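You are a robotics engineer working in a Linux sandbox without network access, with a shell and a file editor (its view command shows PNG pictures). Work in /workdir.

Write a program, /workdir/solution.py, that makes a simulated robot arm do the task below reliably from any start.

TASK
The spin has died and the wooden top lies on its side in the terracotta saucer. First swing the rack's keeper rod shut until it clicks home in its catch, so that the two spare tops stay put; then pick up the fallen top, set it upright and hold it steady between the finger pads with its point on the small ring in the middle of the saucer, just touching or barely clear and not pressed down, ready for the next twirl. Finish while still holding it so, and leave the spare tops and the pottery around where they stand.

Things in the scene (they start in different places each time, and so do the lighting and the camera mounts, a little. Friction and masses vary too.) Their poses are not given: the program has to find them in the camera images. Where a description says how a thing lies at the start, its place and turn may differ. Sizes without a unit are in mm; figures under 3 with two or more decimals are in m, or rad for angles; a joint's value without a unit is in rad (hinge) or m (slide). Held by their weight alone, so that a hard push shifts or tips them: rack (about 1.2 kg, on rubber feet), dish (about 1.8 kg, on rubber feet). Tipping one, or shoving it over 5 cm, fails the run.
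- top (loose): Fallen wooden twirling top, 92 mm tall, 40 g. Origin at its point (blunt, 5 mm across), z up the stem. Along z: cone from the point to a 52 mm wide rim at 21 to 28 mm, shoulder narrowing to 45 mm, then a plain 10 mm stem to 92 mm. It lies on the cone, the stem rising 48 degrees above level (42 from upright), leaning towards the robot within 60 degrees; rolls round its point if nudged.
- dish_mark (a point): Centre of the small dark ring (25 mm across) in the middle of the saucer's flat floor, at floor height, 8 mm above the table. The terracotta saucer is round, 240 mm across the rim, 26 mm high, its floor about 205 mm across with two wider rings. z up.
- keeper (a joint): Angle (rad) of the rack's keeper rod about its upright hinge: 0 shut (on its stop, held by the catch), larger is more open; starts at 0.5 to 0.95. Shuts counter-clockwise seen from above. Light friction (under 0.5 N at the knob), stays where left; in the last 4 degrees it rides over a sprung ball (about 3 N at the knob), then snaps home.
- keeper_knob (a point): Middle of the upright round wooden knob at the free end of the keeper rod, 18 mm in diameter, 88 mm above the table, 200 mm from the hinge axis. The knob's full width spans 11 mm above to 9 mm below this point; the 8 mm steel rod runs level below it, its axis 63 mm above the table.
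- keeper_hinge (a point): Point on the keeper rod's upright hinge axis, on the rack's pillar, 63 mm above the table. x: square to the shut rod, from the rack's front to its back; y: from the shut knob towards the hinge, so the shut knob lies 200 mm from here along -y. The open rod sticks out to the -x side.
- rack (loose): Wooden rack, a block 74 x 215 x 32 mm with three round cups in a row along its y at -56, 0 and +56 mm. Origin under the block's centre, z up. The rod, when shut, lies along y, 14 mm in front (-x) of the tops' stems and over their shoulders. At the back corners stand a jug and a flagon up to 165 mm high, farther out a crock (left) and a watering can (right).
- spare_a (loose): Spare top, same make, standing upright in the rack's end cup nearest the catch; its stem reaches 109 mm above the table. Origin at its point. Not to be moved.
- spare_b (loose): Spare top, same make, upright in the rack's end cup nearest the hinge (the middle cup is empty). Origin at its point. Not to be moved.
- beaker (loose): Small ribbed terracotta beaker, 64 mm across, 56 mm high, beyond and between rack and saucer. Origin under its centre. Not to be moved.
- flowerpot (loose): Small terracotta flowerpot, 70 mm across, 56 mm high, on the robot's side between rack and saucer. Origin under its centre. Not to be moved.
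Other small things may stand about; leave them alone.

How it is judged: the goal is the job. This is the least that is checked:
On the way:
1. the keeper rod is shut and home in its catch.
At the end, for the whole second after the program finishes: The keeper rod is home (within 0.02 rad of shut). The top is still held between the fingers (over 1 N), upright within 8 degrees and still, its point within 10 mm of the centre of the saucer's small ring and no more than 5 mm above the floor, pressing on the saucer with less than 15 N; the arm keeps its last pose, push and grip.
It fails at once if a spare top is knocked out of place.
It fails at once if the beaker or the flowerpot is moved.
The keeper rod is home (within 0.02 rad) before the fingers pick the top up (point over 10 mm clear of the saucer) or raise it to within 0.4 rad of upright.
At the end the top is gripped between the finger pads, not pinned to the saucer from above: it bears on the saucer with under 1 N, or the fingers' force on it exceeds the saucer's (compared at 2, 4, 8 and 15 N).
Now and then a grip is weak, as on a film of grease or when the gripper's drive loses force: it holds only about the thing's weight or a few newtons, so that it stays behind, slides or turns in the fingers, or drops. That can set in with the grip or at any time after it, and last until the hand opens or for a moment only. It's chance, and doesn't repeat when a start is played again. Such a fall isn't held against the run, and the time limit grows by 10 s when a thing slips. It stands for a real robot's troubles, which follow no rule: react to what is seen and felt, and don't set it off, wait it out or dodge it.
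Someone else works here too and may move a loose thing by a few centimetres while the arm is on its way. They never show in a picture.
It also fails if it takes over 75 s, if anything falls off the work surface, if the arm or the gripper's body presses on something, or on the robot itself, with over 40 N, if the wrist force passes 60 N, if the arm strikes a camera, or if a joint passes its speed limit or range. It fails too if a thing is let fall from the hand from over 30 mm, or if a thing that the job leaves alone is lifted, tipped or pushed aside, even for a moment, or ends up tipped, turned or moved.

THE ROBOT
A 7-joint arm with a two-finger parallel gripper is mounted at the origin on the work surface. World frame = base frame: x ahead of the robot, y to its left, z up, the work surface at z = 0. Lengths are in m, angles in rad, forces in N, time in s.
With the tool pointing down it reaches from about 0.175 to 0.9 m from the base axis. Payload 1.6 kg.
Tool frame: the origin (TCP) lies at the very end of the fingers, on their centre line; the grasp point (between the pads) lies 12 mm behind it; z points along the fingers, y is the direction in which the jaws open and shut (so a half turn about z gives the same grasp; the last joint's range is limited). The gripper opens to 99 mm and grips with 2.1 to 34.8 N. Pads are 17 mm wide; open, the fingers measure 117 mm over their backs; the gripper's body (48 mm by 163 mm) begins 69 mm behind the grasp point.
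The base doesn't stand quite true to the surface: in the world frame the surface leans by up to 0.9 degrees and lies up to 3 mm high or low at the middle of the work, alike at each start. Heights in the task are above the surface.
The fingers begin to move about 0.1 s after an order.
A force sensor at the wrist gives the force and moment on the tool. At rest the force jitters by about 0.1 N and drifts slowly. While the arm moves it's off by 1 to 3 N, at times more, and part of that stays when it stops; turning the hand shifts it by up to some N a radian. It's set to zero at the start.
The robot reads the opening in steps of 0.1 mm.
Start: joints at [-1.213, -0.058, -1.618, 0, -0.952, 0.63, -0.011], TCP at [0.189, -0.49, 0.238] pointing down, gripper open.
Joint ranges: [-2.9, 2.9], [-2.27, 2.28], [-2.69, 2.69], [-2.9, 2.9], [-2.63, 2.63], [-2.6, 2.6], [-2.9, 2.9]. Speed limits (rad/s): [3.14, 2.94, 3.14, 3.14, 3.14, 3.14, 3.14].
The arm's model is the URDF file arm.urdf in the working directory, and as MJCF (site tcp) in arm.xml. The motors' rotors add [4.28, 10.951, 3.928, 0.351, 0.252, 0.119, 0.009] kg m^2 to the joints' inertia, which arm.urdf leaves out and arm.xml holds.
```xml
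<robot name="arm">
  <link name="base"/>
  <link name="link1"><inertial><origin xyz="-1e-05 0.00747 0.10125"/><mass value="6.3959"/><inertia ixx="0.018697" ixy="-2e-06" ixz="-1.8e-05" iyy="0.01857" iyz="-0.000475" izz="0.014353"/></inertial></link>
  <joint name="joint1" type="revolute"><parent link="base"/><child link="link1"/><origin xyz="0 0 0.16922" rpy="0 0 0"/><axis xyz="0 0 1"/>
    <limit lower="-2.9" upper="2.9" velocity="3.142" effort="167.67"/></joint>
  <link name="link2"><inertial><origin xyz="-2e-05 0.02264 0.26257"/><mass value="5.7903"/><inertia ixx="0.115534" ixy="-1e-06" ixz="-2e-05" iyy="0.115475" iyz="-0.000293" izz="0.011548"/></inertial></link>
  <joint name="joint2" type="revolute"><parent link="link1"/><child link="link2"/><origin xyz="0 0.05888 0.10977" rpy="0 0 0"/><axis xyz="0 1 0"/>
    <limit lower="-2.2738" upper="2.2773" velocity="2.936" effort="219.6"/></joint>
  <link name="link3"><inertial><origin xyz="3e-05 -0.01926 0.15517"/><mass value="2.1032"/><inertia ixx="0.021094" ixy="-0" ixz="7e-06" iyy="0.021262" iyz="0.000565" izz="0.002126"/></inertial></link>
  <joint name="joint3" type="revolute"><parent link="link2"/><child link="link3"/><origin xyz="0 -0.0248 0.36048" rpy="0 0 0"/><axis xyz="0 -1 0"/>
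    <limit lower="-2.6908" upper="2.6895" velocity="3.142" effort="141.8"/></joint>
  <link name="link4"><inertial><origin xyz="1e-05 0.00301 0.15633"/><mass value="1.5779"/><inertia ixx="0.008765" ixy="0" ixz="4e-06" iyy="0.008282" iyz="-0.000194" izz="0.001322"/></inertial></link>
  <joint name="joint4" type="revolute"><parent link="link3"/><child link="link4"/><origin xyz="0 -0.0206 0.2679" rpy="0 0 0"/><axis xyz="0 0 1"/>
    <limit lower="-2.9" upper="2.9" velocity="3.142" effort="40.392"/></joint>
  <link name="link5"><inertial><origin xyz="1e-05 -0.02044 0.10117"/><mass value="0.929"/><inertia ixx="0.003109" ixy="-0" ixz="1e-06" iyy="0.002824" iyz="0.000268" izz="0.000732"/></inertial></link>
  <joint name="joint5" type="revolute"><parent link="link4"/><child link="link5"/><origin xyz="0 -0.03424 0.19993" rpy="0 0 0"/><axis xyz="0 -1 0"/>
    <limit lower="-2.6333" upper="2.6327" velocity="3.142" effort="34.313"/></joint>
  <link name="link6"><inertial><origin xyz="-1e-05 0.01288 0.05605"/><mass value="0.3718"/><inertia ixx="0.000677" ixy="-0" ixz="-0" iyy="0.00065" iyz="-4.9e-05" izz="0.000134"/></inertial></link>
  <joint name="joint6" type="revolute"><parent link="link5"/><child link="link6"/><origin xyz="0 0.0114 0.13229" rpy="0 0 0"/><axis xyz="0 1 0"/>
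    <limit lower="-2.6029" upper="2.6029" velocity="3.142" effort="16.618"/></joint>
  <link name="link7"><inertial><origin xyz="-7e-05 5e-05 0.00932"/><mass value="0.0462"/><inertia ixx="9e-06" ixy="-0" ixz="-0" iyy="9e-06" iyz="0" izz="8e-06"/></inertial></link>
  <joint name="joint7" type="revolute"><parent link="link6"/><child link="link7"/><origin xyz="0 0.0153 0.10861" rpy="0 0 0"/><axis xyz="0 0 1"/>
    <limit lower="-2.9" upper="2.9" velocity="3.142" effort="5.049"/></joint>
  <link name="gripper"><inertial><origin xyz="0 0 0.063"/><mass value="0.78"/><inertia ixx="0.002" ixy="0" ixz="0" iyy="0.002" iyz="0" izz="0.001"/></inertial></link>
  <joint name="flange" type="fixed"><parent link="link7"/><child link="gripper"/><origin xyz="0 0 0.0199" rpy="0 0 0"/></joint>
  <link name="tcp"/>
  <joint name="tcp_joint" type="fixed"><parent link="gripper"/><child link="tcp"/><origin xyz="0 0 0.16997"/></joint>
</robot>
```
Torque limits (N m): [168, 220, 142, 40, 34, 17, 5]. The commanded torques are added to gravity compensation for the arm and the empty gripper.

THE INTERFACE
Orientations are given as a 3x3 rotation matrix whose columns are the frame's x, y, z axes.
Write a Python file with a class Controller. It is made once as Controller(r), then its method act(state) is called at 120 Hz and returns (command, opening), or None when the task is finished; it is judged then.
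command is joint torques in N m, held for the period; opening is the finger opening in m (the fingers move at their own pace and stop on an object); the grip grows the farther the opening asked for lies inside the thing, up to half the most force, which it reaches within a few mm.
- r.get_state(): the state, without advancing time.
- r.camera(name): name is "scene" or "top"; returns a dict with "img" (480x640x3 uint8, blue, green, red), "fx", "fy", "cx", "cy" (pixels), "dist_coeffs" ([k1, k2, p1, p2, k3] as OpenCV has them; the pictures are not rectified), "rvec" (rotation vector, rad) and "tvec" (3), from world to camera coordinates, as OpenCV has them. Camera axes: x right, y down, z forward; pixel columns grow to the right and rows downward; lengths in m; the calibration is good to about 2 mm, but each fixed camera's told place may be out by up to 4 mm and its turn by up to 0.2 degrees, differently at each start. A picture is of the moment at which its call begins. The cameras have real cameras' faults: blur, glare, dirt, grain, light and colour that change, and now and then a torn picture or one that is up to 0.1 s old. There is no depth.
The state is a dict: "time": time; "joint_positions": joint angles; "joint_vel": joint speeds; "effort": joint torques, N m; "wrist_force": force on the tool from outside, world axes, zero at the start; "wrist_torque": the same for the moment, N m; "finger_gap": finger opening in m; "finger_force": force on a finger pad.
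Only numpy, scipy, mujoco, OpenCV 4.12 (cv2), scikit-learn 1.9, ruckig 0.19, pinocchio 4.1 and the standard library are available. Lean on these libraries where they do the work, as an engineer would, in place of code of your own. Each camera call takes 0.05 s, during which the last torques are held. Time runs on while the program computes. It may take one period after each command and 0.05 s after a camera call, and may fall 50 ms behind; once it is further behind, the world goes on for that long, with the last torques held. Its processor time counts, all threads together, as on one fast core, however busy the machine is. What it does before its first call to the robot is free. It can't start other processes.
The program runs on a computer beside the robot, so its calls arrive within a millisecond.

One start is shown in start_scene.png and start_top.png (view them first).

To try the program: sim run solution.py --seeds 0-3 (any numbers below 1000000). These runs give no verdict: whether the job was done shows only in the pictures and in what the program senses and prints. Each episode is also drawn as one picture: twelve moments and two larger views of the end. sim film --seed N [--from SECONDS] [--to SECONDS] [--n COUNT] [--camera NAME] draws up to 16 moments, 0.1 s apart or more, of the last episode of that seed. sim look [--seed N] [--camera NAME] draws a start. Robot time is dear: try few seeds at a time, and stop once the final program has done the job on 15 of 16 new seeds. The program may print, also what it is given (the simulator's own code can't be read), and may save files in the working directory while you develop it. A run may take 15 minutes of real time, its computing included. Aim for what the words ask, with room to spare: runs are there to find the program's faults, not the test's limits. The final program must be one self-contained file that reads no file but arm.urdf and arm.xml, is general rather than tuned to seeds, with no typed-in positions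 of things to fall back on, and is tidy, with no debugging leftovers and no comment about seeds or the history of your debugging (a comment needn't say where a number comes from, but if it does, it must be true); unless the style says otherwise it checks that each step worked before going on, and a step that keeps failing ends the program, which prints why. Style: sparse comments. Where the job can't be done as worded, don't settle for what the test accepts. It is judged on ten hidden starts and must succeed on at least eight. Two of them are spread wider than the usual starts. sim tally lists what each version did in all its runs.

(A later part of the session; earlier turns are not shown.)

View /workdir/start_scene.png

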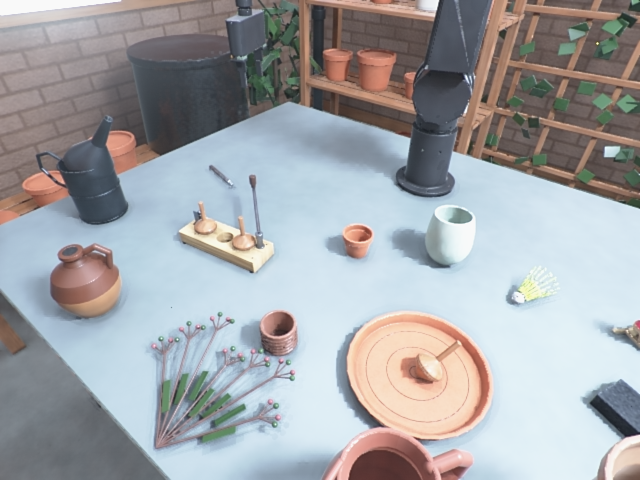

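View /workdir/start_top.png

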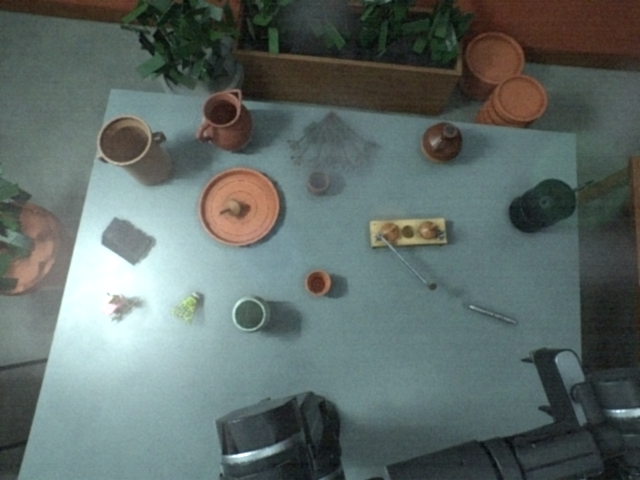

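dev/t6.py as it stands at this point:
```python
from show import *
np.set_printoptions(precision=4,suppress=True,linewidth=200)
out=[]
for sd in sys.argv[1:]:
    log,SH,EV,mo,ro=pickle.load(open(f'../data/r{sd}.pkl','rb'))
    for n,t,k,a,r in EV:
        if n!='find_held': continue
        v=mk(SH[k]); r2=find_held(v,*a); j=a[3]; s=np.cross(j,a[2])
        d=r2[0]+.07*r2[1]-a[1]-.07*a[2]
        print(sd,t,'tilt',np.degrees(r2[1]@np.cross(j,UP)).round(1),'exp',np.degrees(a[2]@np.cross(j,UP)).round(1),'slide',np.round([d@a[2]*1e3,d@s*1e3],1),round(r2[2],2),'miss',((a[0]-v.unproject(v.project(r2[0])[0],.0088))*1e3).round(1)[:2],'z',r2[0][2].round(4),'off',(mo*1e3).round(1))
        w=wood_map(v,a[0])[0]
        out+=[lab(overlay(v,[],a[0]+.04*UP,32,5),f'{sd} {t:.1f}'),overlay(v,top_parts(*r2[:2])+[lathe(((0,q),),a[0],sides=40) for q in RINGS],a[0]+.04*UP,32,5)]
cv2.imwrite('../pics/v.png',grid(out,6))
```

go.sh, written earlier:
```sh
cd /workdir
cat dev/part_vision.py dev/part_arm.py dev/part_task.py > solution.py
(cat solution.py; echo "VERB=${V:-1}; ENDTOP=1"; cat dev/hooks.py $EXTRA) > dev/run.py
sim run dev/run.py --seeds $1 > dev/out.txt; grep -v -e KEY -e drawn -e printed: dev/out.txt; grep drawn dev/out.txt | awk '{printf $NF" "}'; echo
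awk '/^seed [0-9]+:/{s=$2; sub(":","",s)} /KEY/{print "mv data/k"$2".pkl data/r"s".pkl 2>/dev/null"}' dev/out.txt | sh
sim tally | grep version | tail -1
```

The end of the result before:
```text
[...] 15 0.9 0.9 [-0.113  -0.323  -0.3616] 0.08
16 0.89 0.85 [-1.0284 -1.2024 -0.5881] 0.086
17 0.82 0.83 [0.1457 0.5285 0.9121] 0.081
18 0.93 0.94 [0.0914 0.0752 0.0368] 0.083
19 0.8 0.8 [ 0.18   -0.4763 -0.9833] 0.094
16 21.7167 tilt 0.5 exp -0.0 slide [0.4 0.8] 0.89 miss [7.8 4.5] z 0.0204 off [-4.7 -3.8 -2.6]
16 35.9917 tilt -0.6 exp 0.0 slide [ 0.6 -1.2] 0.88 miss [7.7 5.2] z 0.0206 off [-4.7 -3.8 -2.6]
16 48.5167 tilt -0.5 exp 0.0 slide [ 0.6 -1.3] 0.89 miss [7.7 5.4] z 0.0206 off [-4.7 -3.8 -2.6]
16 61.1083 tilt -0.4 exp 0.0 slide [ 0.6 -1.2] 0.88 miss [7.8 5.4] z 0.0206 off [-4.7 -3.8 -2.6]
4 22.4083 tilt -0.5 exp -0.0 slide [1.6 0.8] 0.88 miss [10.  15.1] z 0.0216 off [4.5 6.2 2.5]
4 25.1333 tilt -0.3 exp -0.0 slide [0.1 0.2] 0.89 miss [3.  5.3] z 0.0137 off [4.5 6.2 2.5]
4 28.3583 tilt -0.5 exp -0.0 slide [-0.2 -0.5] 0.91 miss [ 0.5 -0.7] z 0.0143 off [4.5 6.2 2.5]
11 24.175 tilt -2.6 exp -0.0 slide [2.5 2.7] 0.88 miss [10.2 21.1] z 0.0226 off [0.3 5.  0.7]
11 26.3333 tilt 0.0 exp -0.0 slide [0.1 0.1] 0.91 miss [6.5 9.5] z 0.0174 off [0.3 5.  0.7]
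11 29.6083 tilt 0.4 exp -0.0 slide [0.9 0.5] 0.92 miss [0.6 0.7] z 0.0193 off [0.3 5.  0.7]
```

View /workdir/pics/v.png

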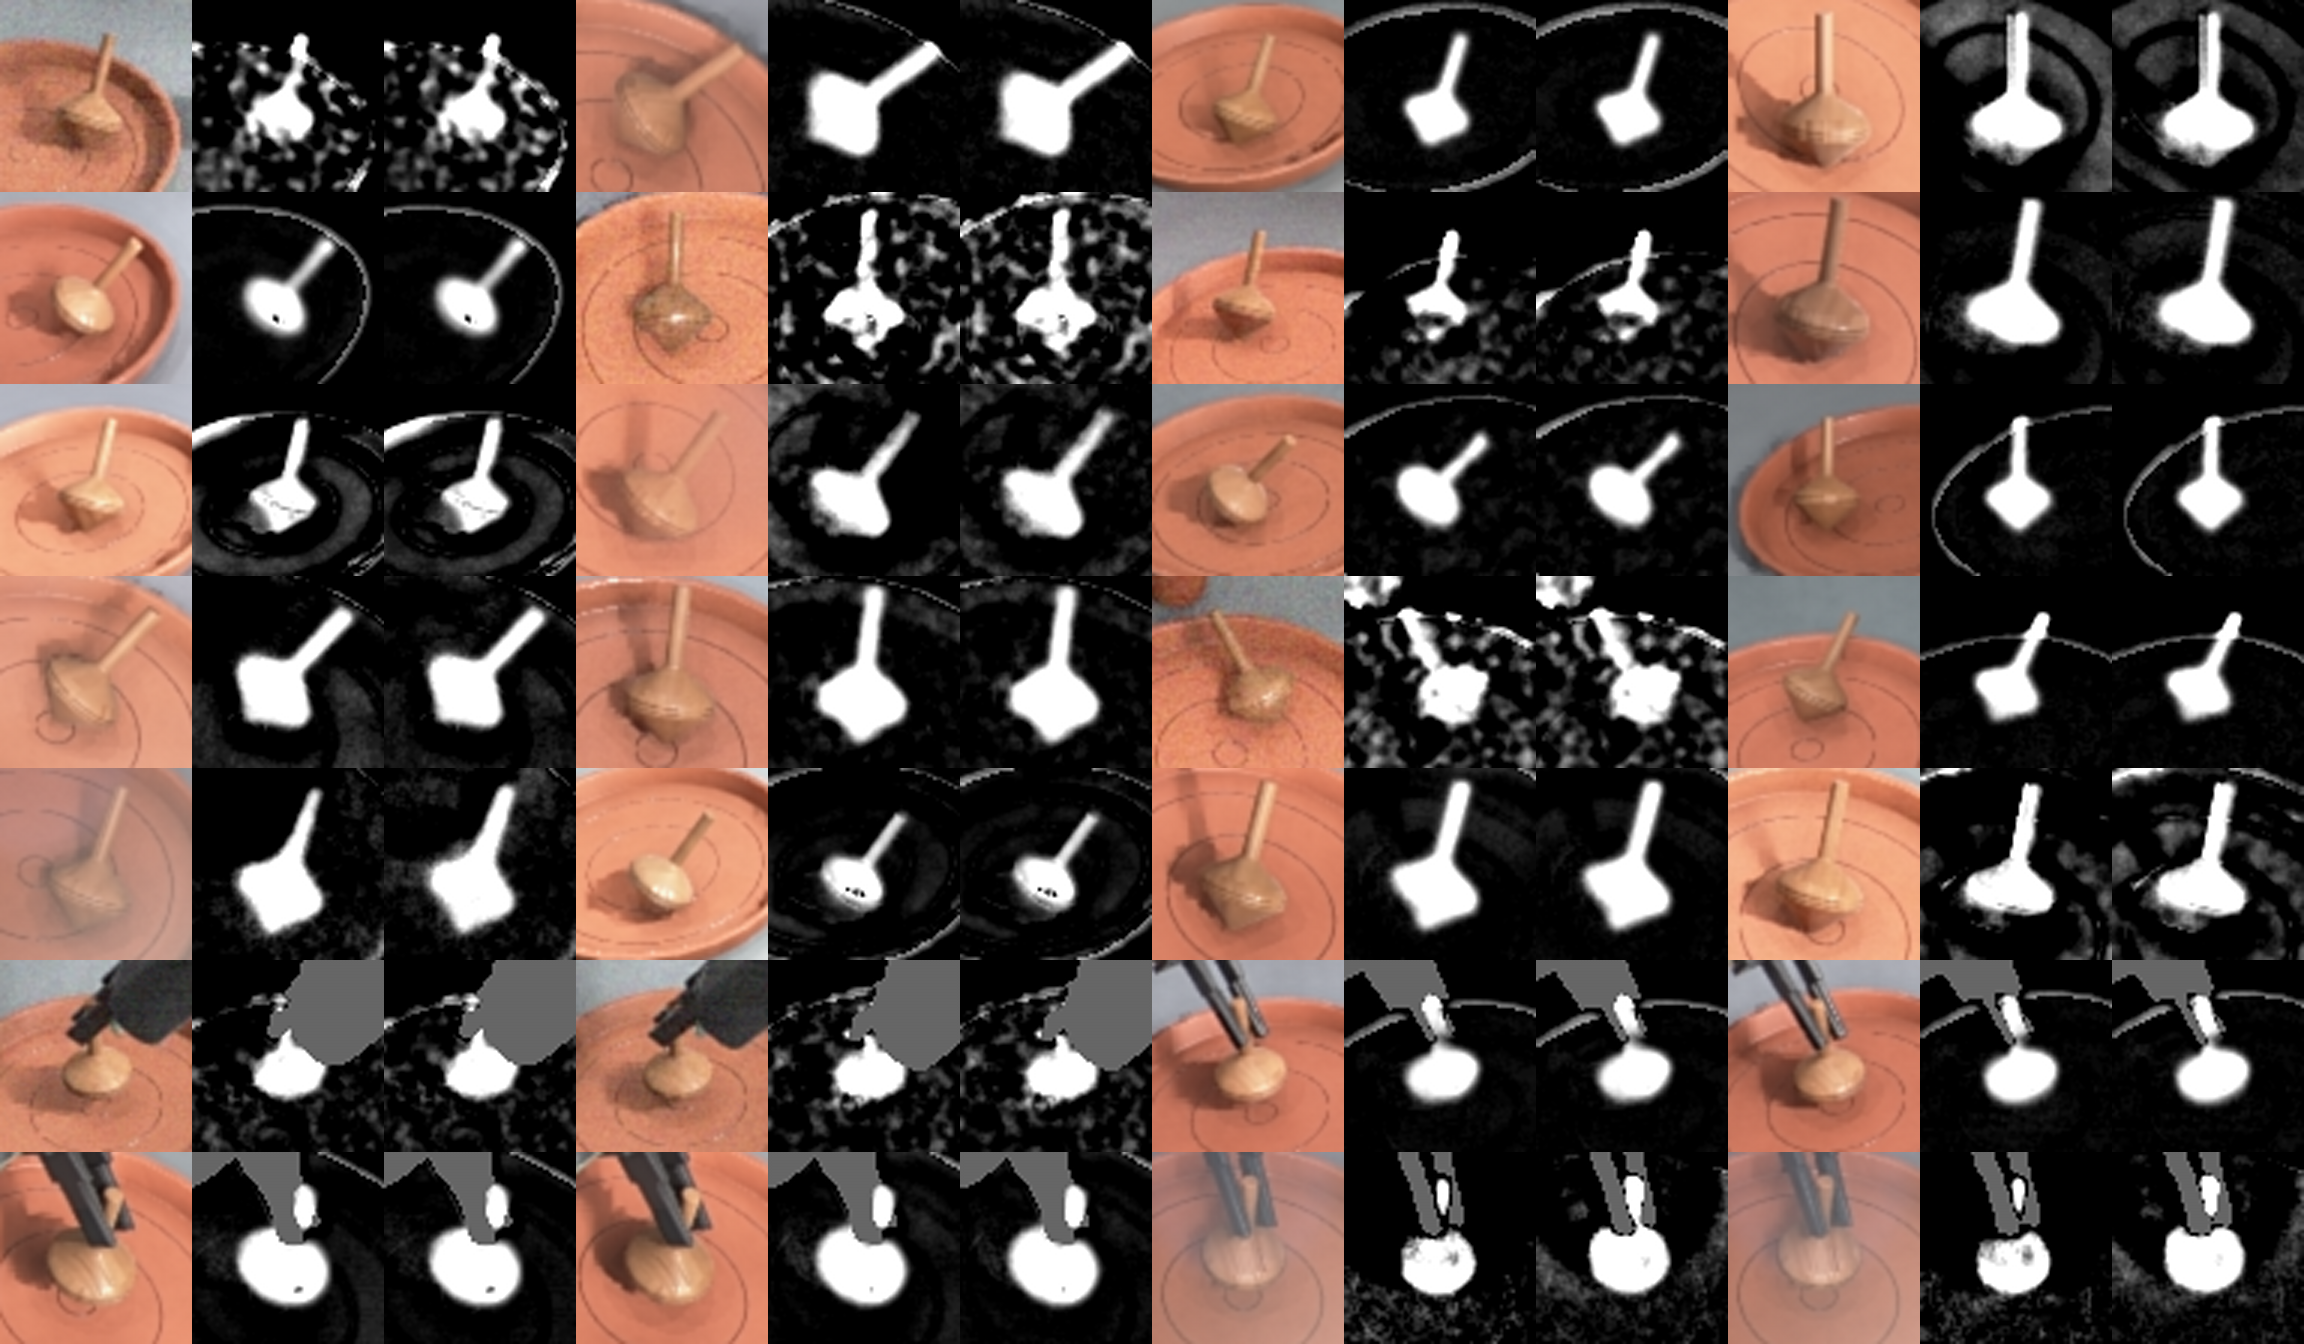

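```bash
cd /workdir; V=0 sh dev/go.sh 20-27; cd dev; python3 t6.py 20 21 22 23 24 25 26 27
```

View /workdir/pics/v.png

```text
seed 20: ran (27.62 s, 0.57 s of it while the program computed)
  peaks (forces smoothed over 0.04 s; joint_speed as a share of its limit): {'wrist_N': 3.35, 'joint_speed': 0.58}
    Done: the top leans 1.0 degrees, its point 0.9 mm from the ring's centre.
seed 21: stopped at 22.60 s: the arm or the gripper's body pressed on something with over 40 N (arm wrist1 on watering_can_c6) (22.6 s, 0.52 s of it while the program computed)
  peaks (forces smoothed over 0.04 s; joint_speed as a share of its limit): {'wrist_N': 3.31, 'joint_speed': 0.58}
seed 22: ran (39.02 s, 1.04 s of it while the program computed)
  peaks (forces smoothed over 0.04 s; joint_speed as a share of its limit): {'wrist_N': 3.87, 'joint_speed': 0.51}
    19.5 s: the grip has failed; trying again.
    Done: the top leans 0.2 degrees, its point 0.5 mm from the ring's centre.
seed 23: ran (31.11 s, 0.41 s of it while the program computed)
  peaks (forces smoothed over 0.04 s; joint_speed as a share of its limit): {'wrist_N': 3.82, 'joint_speed': 0.48}
    Done: the top leans 0.4 degrees, its point 0.3 mm from the ring's centre.
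seed 24: ran (29.82 s, 0.53 s of it while the program computed)
  peaks (forces smoothed over 0.04 s; joint_speed as a share of its limit): {'wrist_N': 3.67, 'joint_speed': 0.58}
    Done: the top leans 0.3 degrees, its point 0.2 mm from the ring's centre.
seed 25: ran (30.78 s, 0.43 s of it while the program computed)
  peaks (forces smoothed over 0.04 s; joint_speed as a share of its limit): {'wrist_N': 3.81, 'joint_speed': 0.46}
    Done: the top leans 1.0 degrees, its point 0.1 mm from the ring's centre.
seed 26: ran (31.62 s, 0.57 s of it while the program computed)
  peaks (forces smoothed over 0.04 s; joint_speed as a share of its limit): {'wrist_N': 3.43, 'joint_speed': 0.56}
    Done: the top leans 2.1 degrees, its point 0.2 mm from the ring's centre.
seed 27: stopped at 65.57 s: the program stopped with an error, or used up its computing time (65.57 s, 5.78 s of it while the program computed)
  peaks (forces smoothed over 0.04 s; joint_speed as a share of its limit): {'wrist_N': 3.64, 'joint_speed': 0.57}
    Traceback (most recent call last):
      File "/workdir/dev/run.py", line 851, in act
    OSError: [Errno 27] File too large
    22.3 s: the top is not seen between the fingers; trying again.
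    35.0 s: the top is not seen at rest in the saucer; trying again.
    41.0 s: the top is not seen at rest in the saucer; trying again.
    47.1 s: the top is not seen at rest in the saucer; trying again.
    53.2 s: the top is not seen at rest in the saucer; trying again.
    59.2 s: the top is not seen at rest in the saucer; trying again.
    Giving up: the top is not seen at rest in the saucer.
8 run
/workdir/pics/film_40_20.png /workdir/pics/film_40_21.png /workdir/pics/film_40_22.png /workdir/pics/film_40_23.png /workdir/pics/film_40_24.png /workdir/pics/film_40_25.png /workdir/pics/film_40_26.png /workdir/pics/film_40_27.png 
version 8, dev/run.py: 8 runs, on seeds 20-27; peak wrist force 4 N, highest fall 0 mm, largest shift of a thing to be left alone 0 mm
20 21.75 tilt -0.9 exp -0.0 slide [-0.1  1.5] 0.88 miss [11.8  4. ] z 0.023 off [-0.4 -0.6 -0.4]
20 25.6083 tilt -0.9 exp -0.0 slide [-0.4 -0.9] 0.9 miss [0.7 0.5] z 0.0102 off [-0.4 -0.6 -0.4]
sh: line 7: syntax error near unexpected token `('
sh: line 7: `mv data/kprint('KEY',s.key).pkl data/r27.pkl 2>/dev/null'
Traceback (most recent call last):
  File "/workdir/dev/t6.py", line 5, in <module>
    log,SH,EV,mo,ro=pickle.load(open(f'../data/r{sd}.pkl','rb'))
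                                ~~~~^^^^^^^^^^^^^^^^^^^^^^^^^^^
FileNotFoundError: [Errno 2] No such file or directory: '../data/r21.pkl'
```

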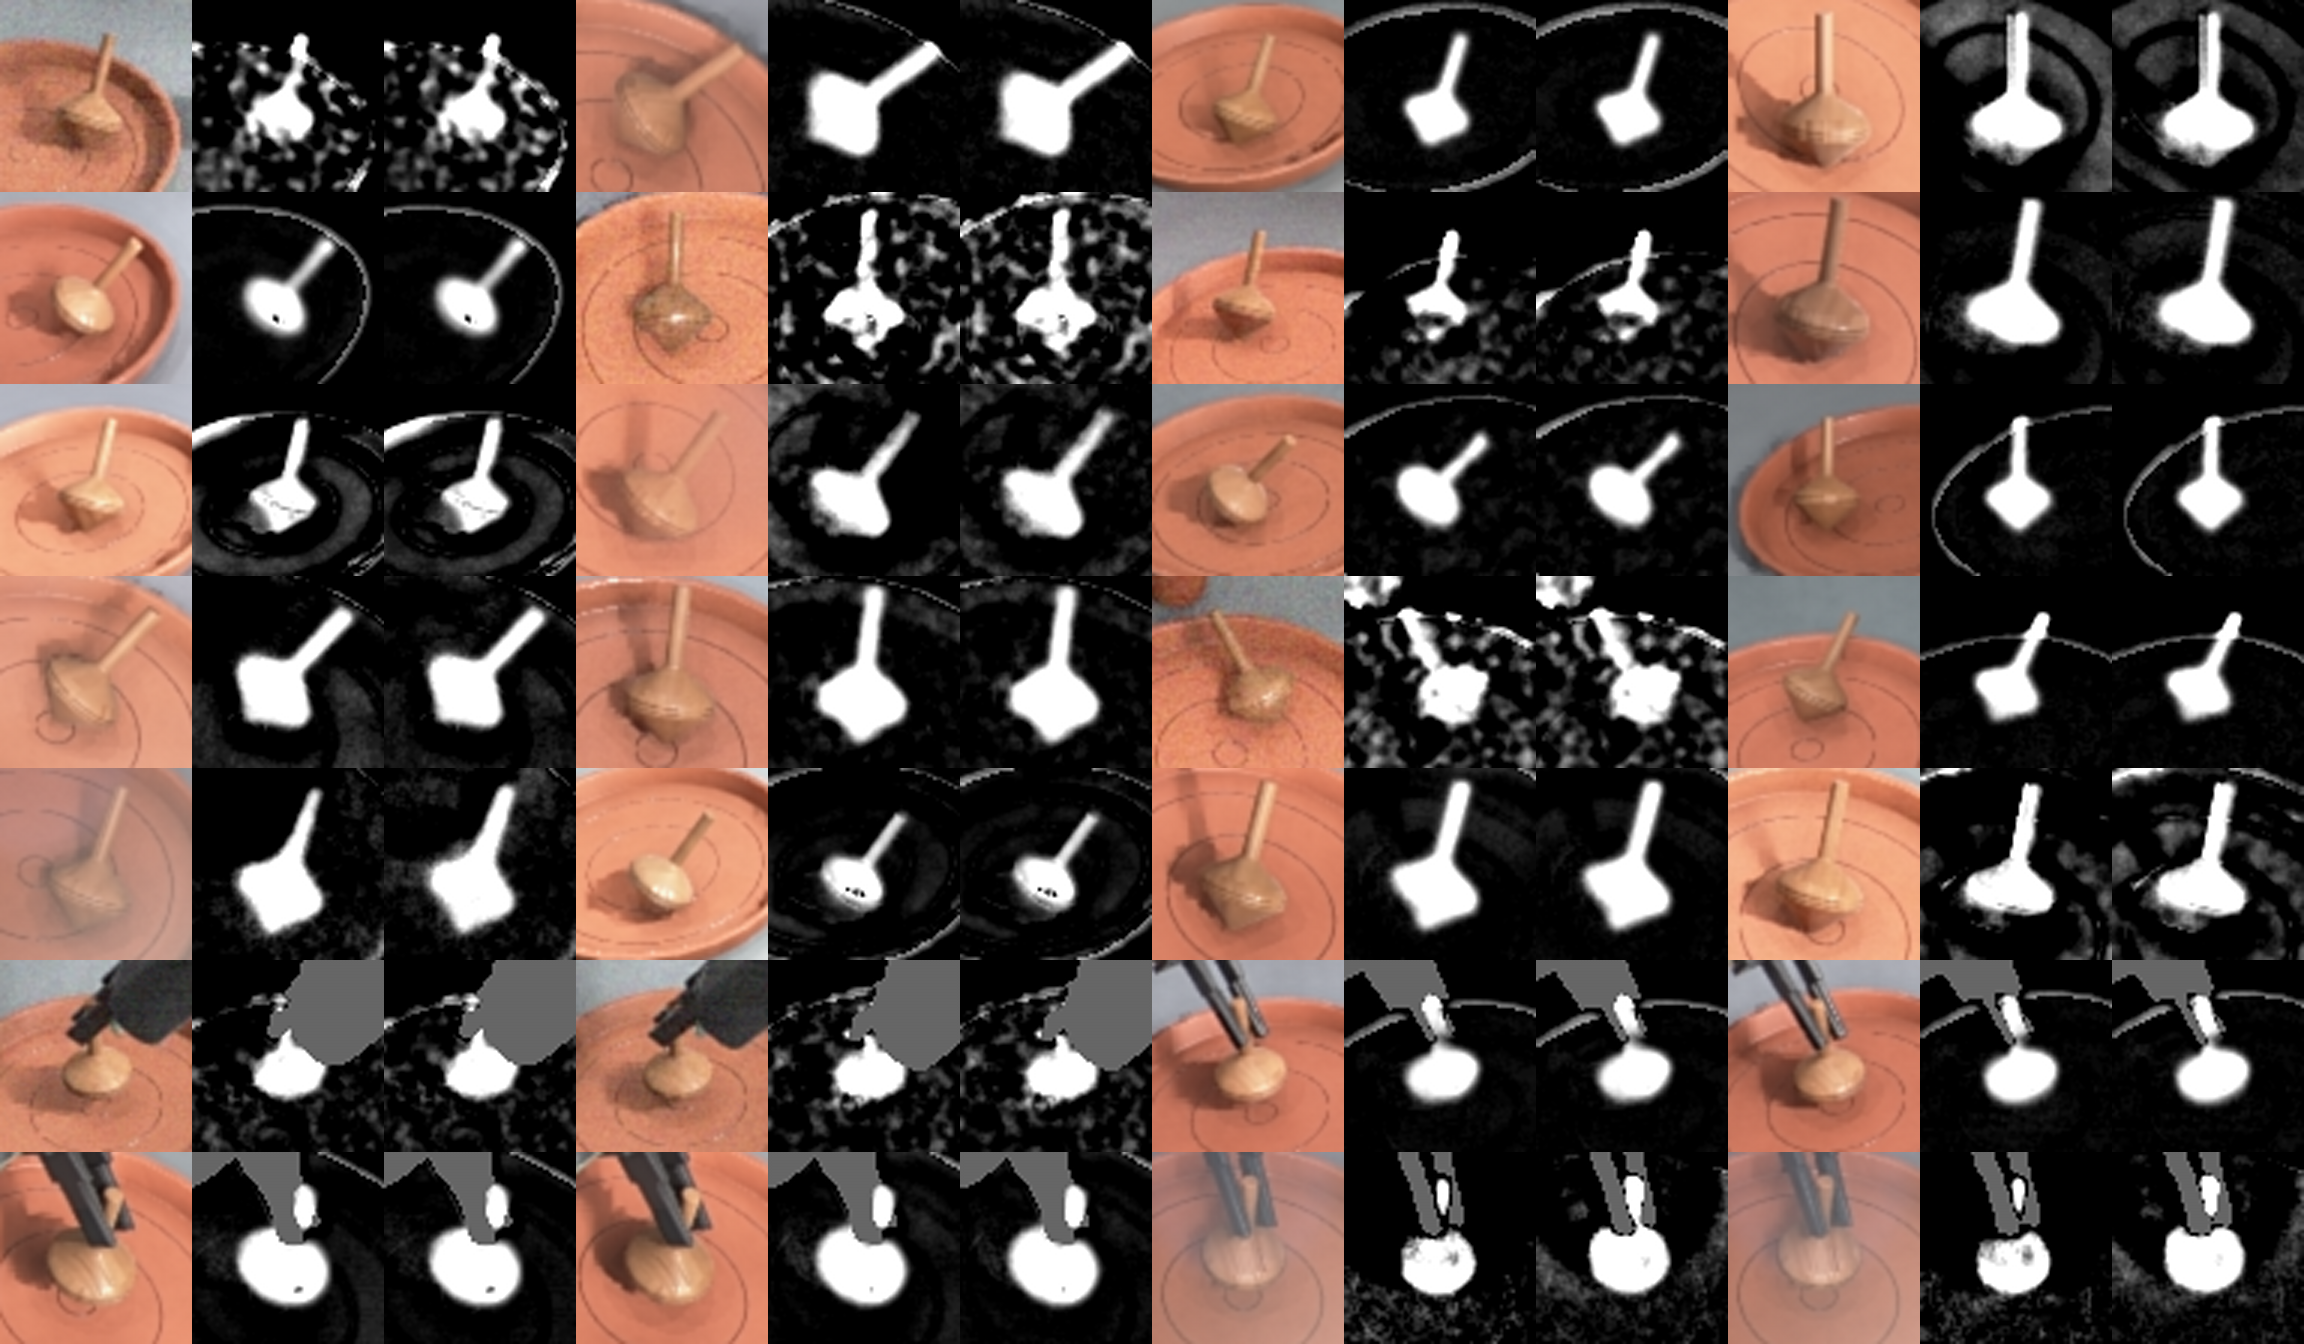

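View /workdir/pics/film_40_21.png

View /workdir/pics/film_40_27.png

```bash
cd /workdir; ls -la data | grep -v ' s[0-9]'; sim look --seed 27 --camera scene
```

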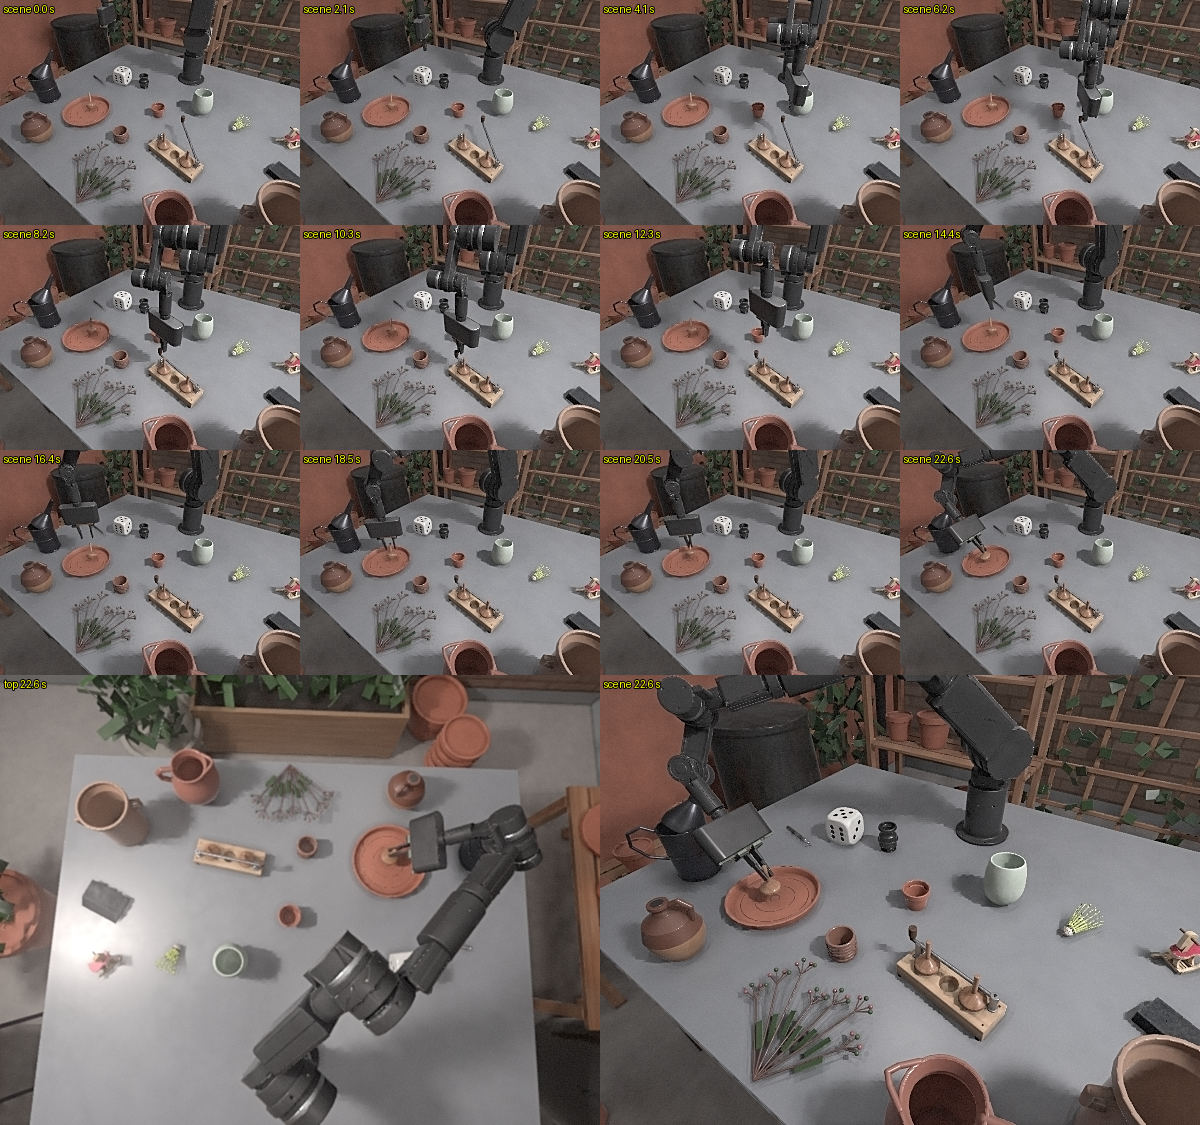

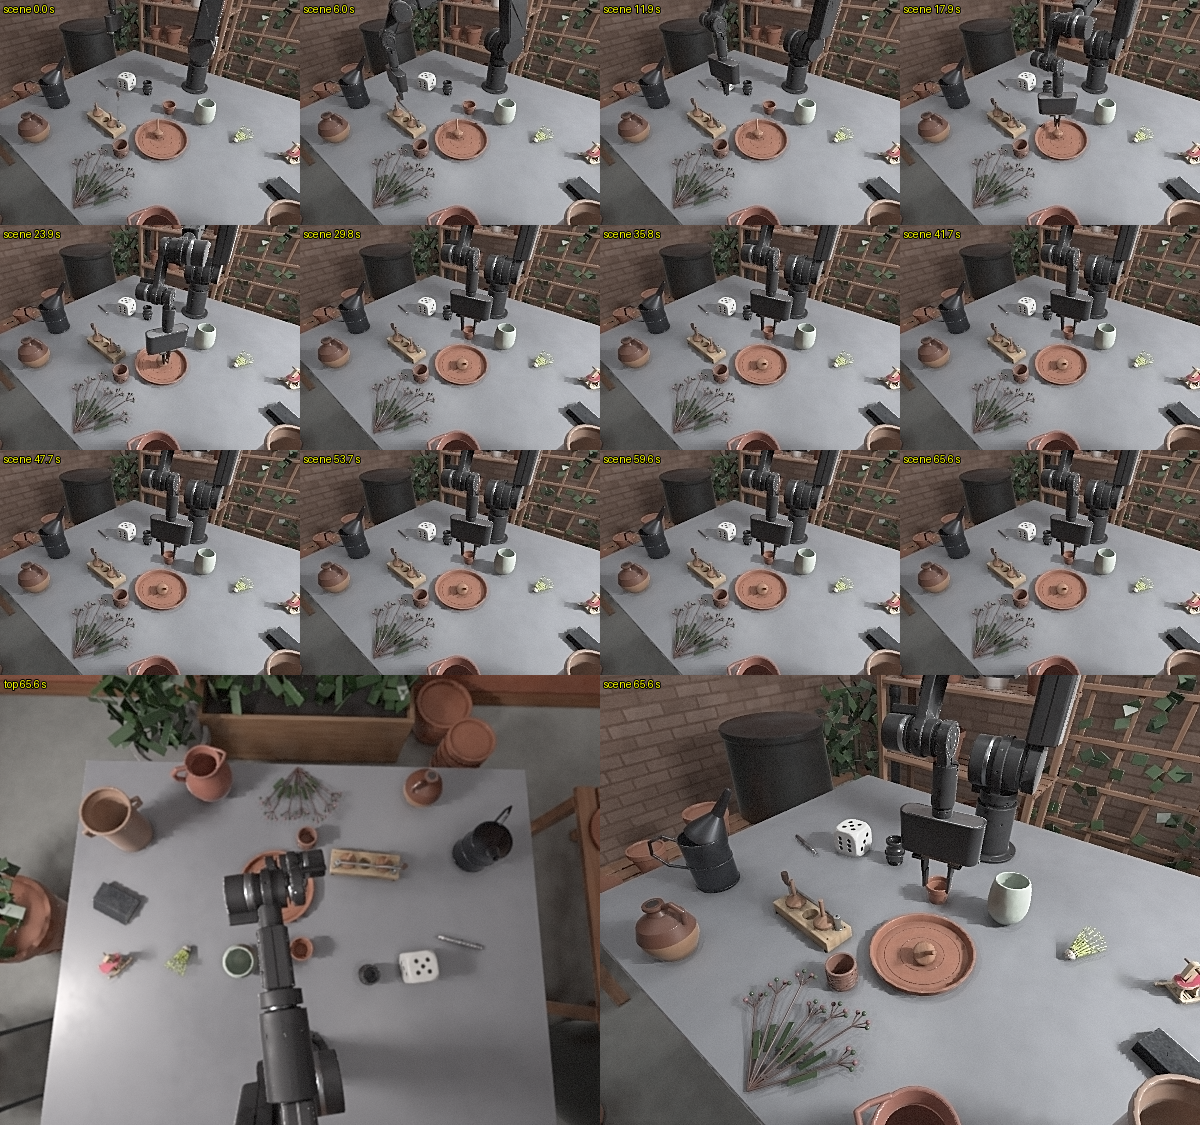

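```text
total 514320
drwxr-xr-x 2 agent agent     4096 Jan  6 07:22 .
drwxr-xr-x 5 agent agent     4096 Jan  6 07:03 ..
-rw-r--r-- 1 agent agent 22592395 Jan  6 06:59 exp.pkl
-rw-r--r-- 1 agent agent 67108864 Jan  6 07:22 k29234442.pkl
-rw-r--r-- 1 agent agent 36875916 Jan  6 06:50 long3.pkl
-rw-r--r-- 1 agent agent 13998533 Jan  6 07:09 r0.pkl
-rw-r--r-- 1 agent agent 31319746 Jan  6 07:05 r1.pkl
-rw-r--r-- 1 agent agent 14063794 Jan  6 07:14 r11.pkl
-rw-r--r-- 1 agent agent 30447600 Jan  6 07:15 r16.pkl
-rw-r--r-- 1 agent agent 12994106 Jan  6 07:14 r18.pkl
-rw-r--r-- 1 agent agent 13563218 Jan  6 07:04 r2.pkl
-rw-r--r-- 1 agent agent 12971152 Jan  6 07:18 r20.pkl
-rw-r--r-- 1 agent agent 18003372 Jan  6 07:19 r22.pkl
-rw-r--r-- 1 agent agent 14039843 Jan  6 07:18 r23.pkl
-rw-r--r-- 1 agent agent 13979824 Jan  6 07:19 r24.pkl
-rw-r--r-- 1 agent agent 14025008 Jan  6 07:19 r25.pkl
-rw-r--r-- 1 agent agent 14055022 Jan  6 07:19 r26.pkl
-rw-r--r-- 1 agent agent 14015830 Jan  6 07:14 r4.pkl
-rw-r--r-- 1 agent agent 12913260 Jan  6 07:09 r5.pkl
picture: /workdir/pics/look_2.png
```

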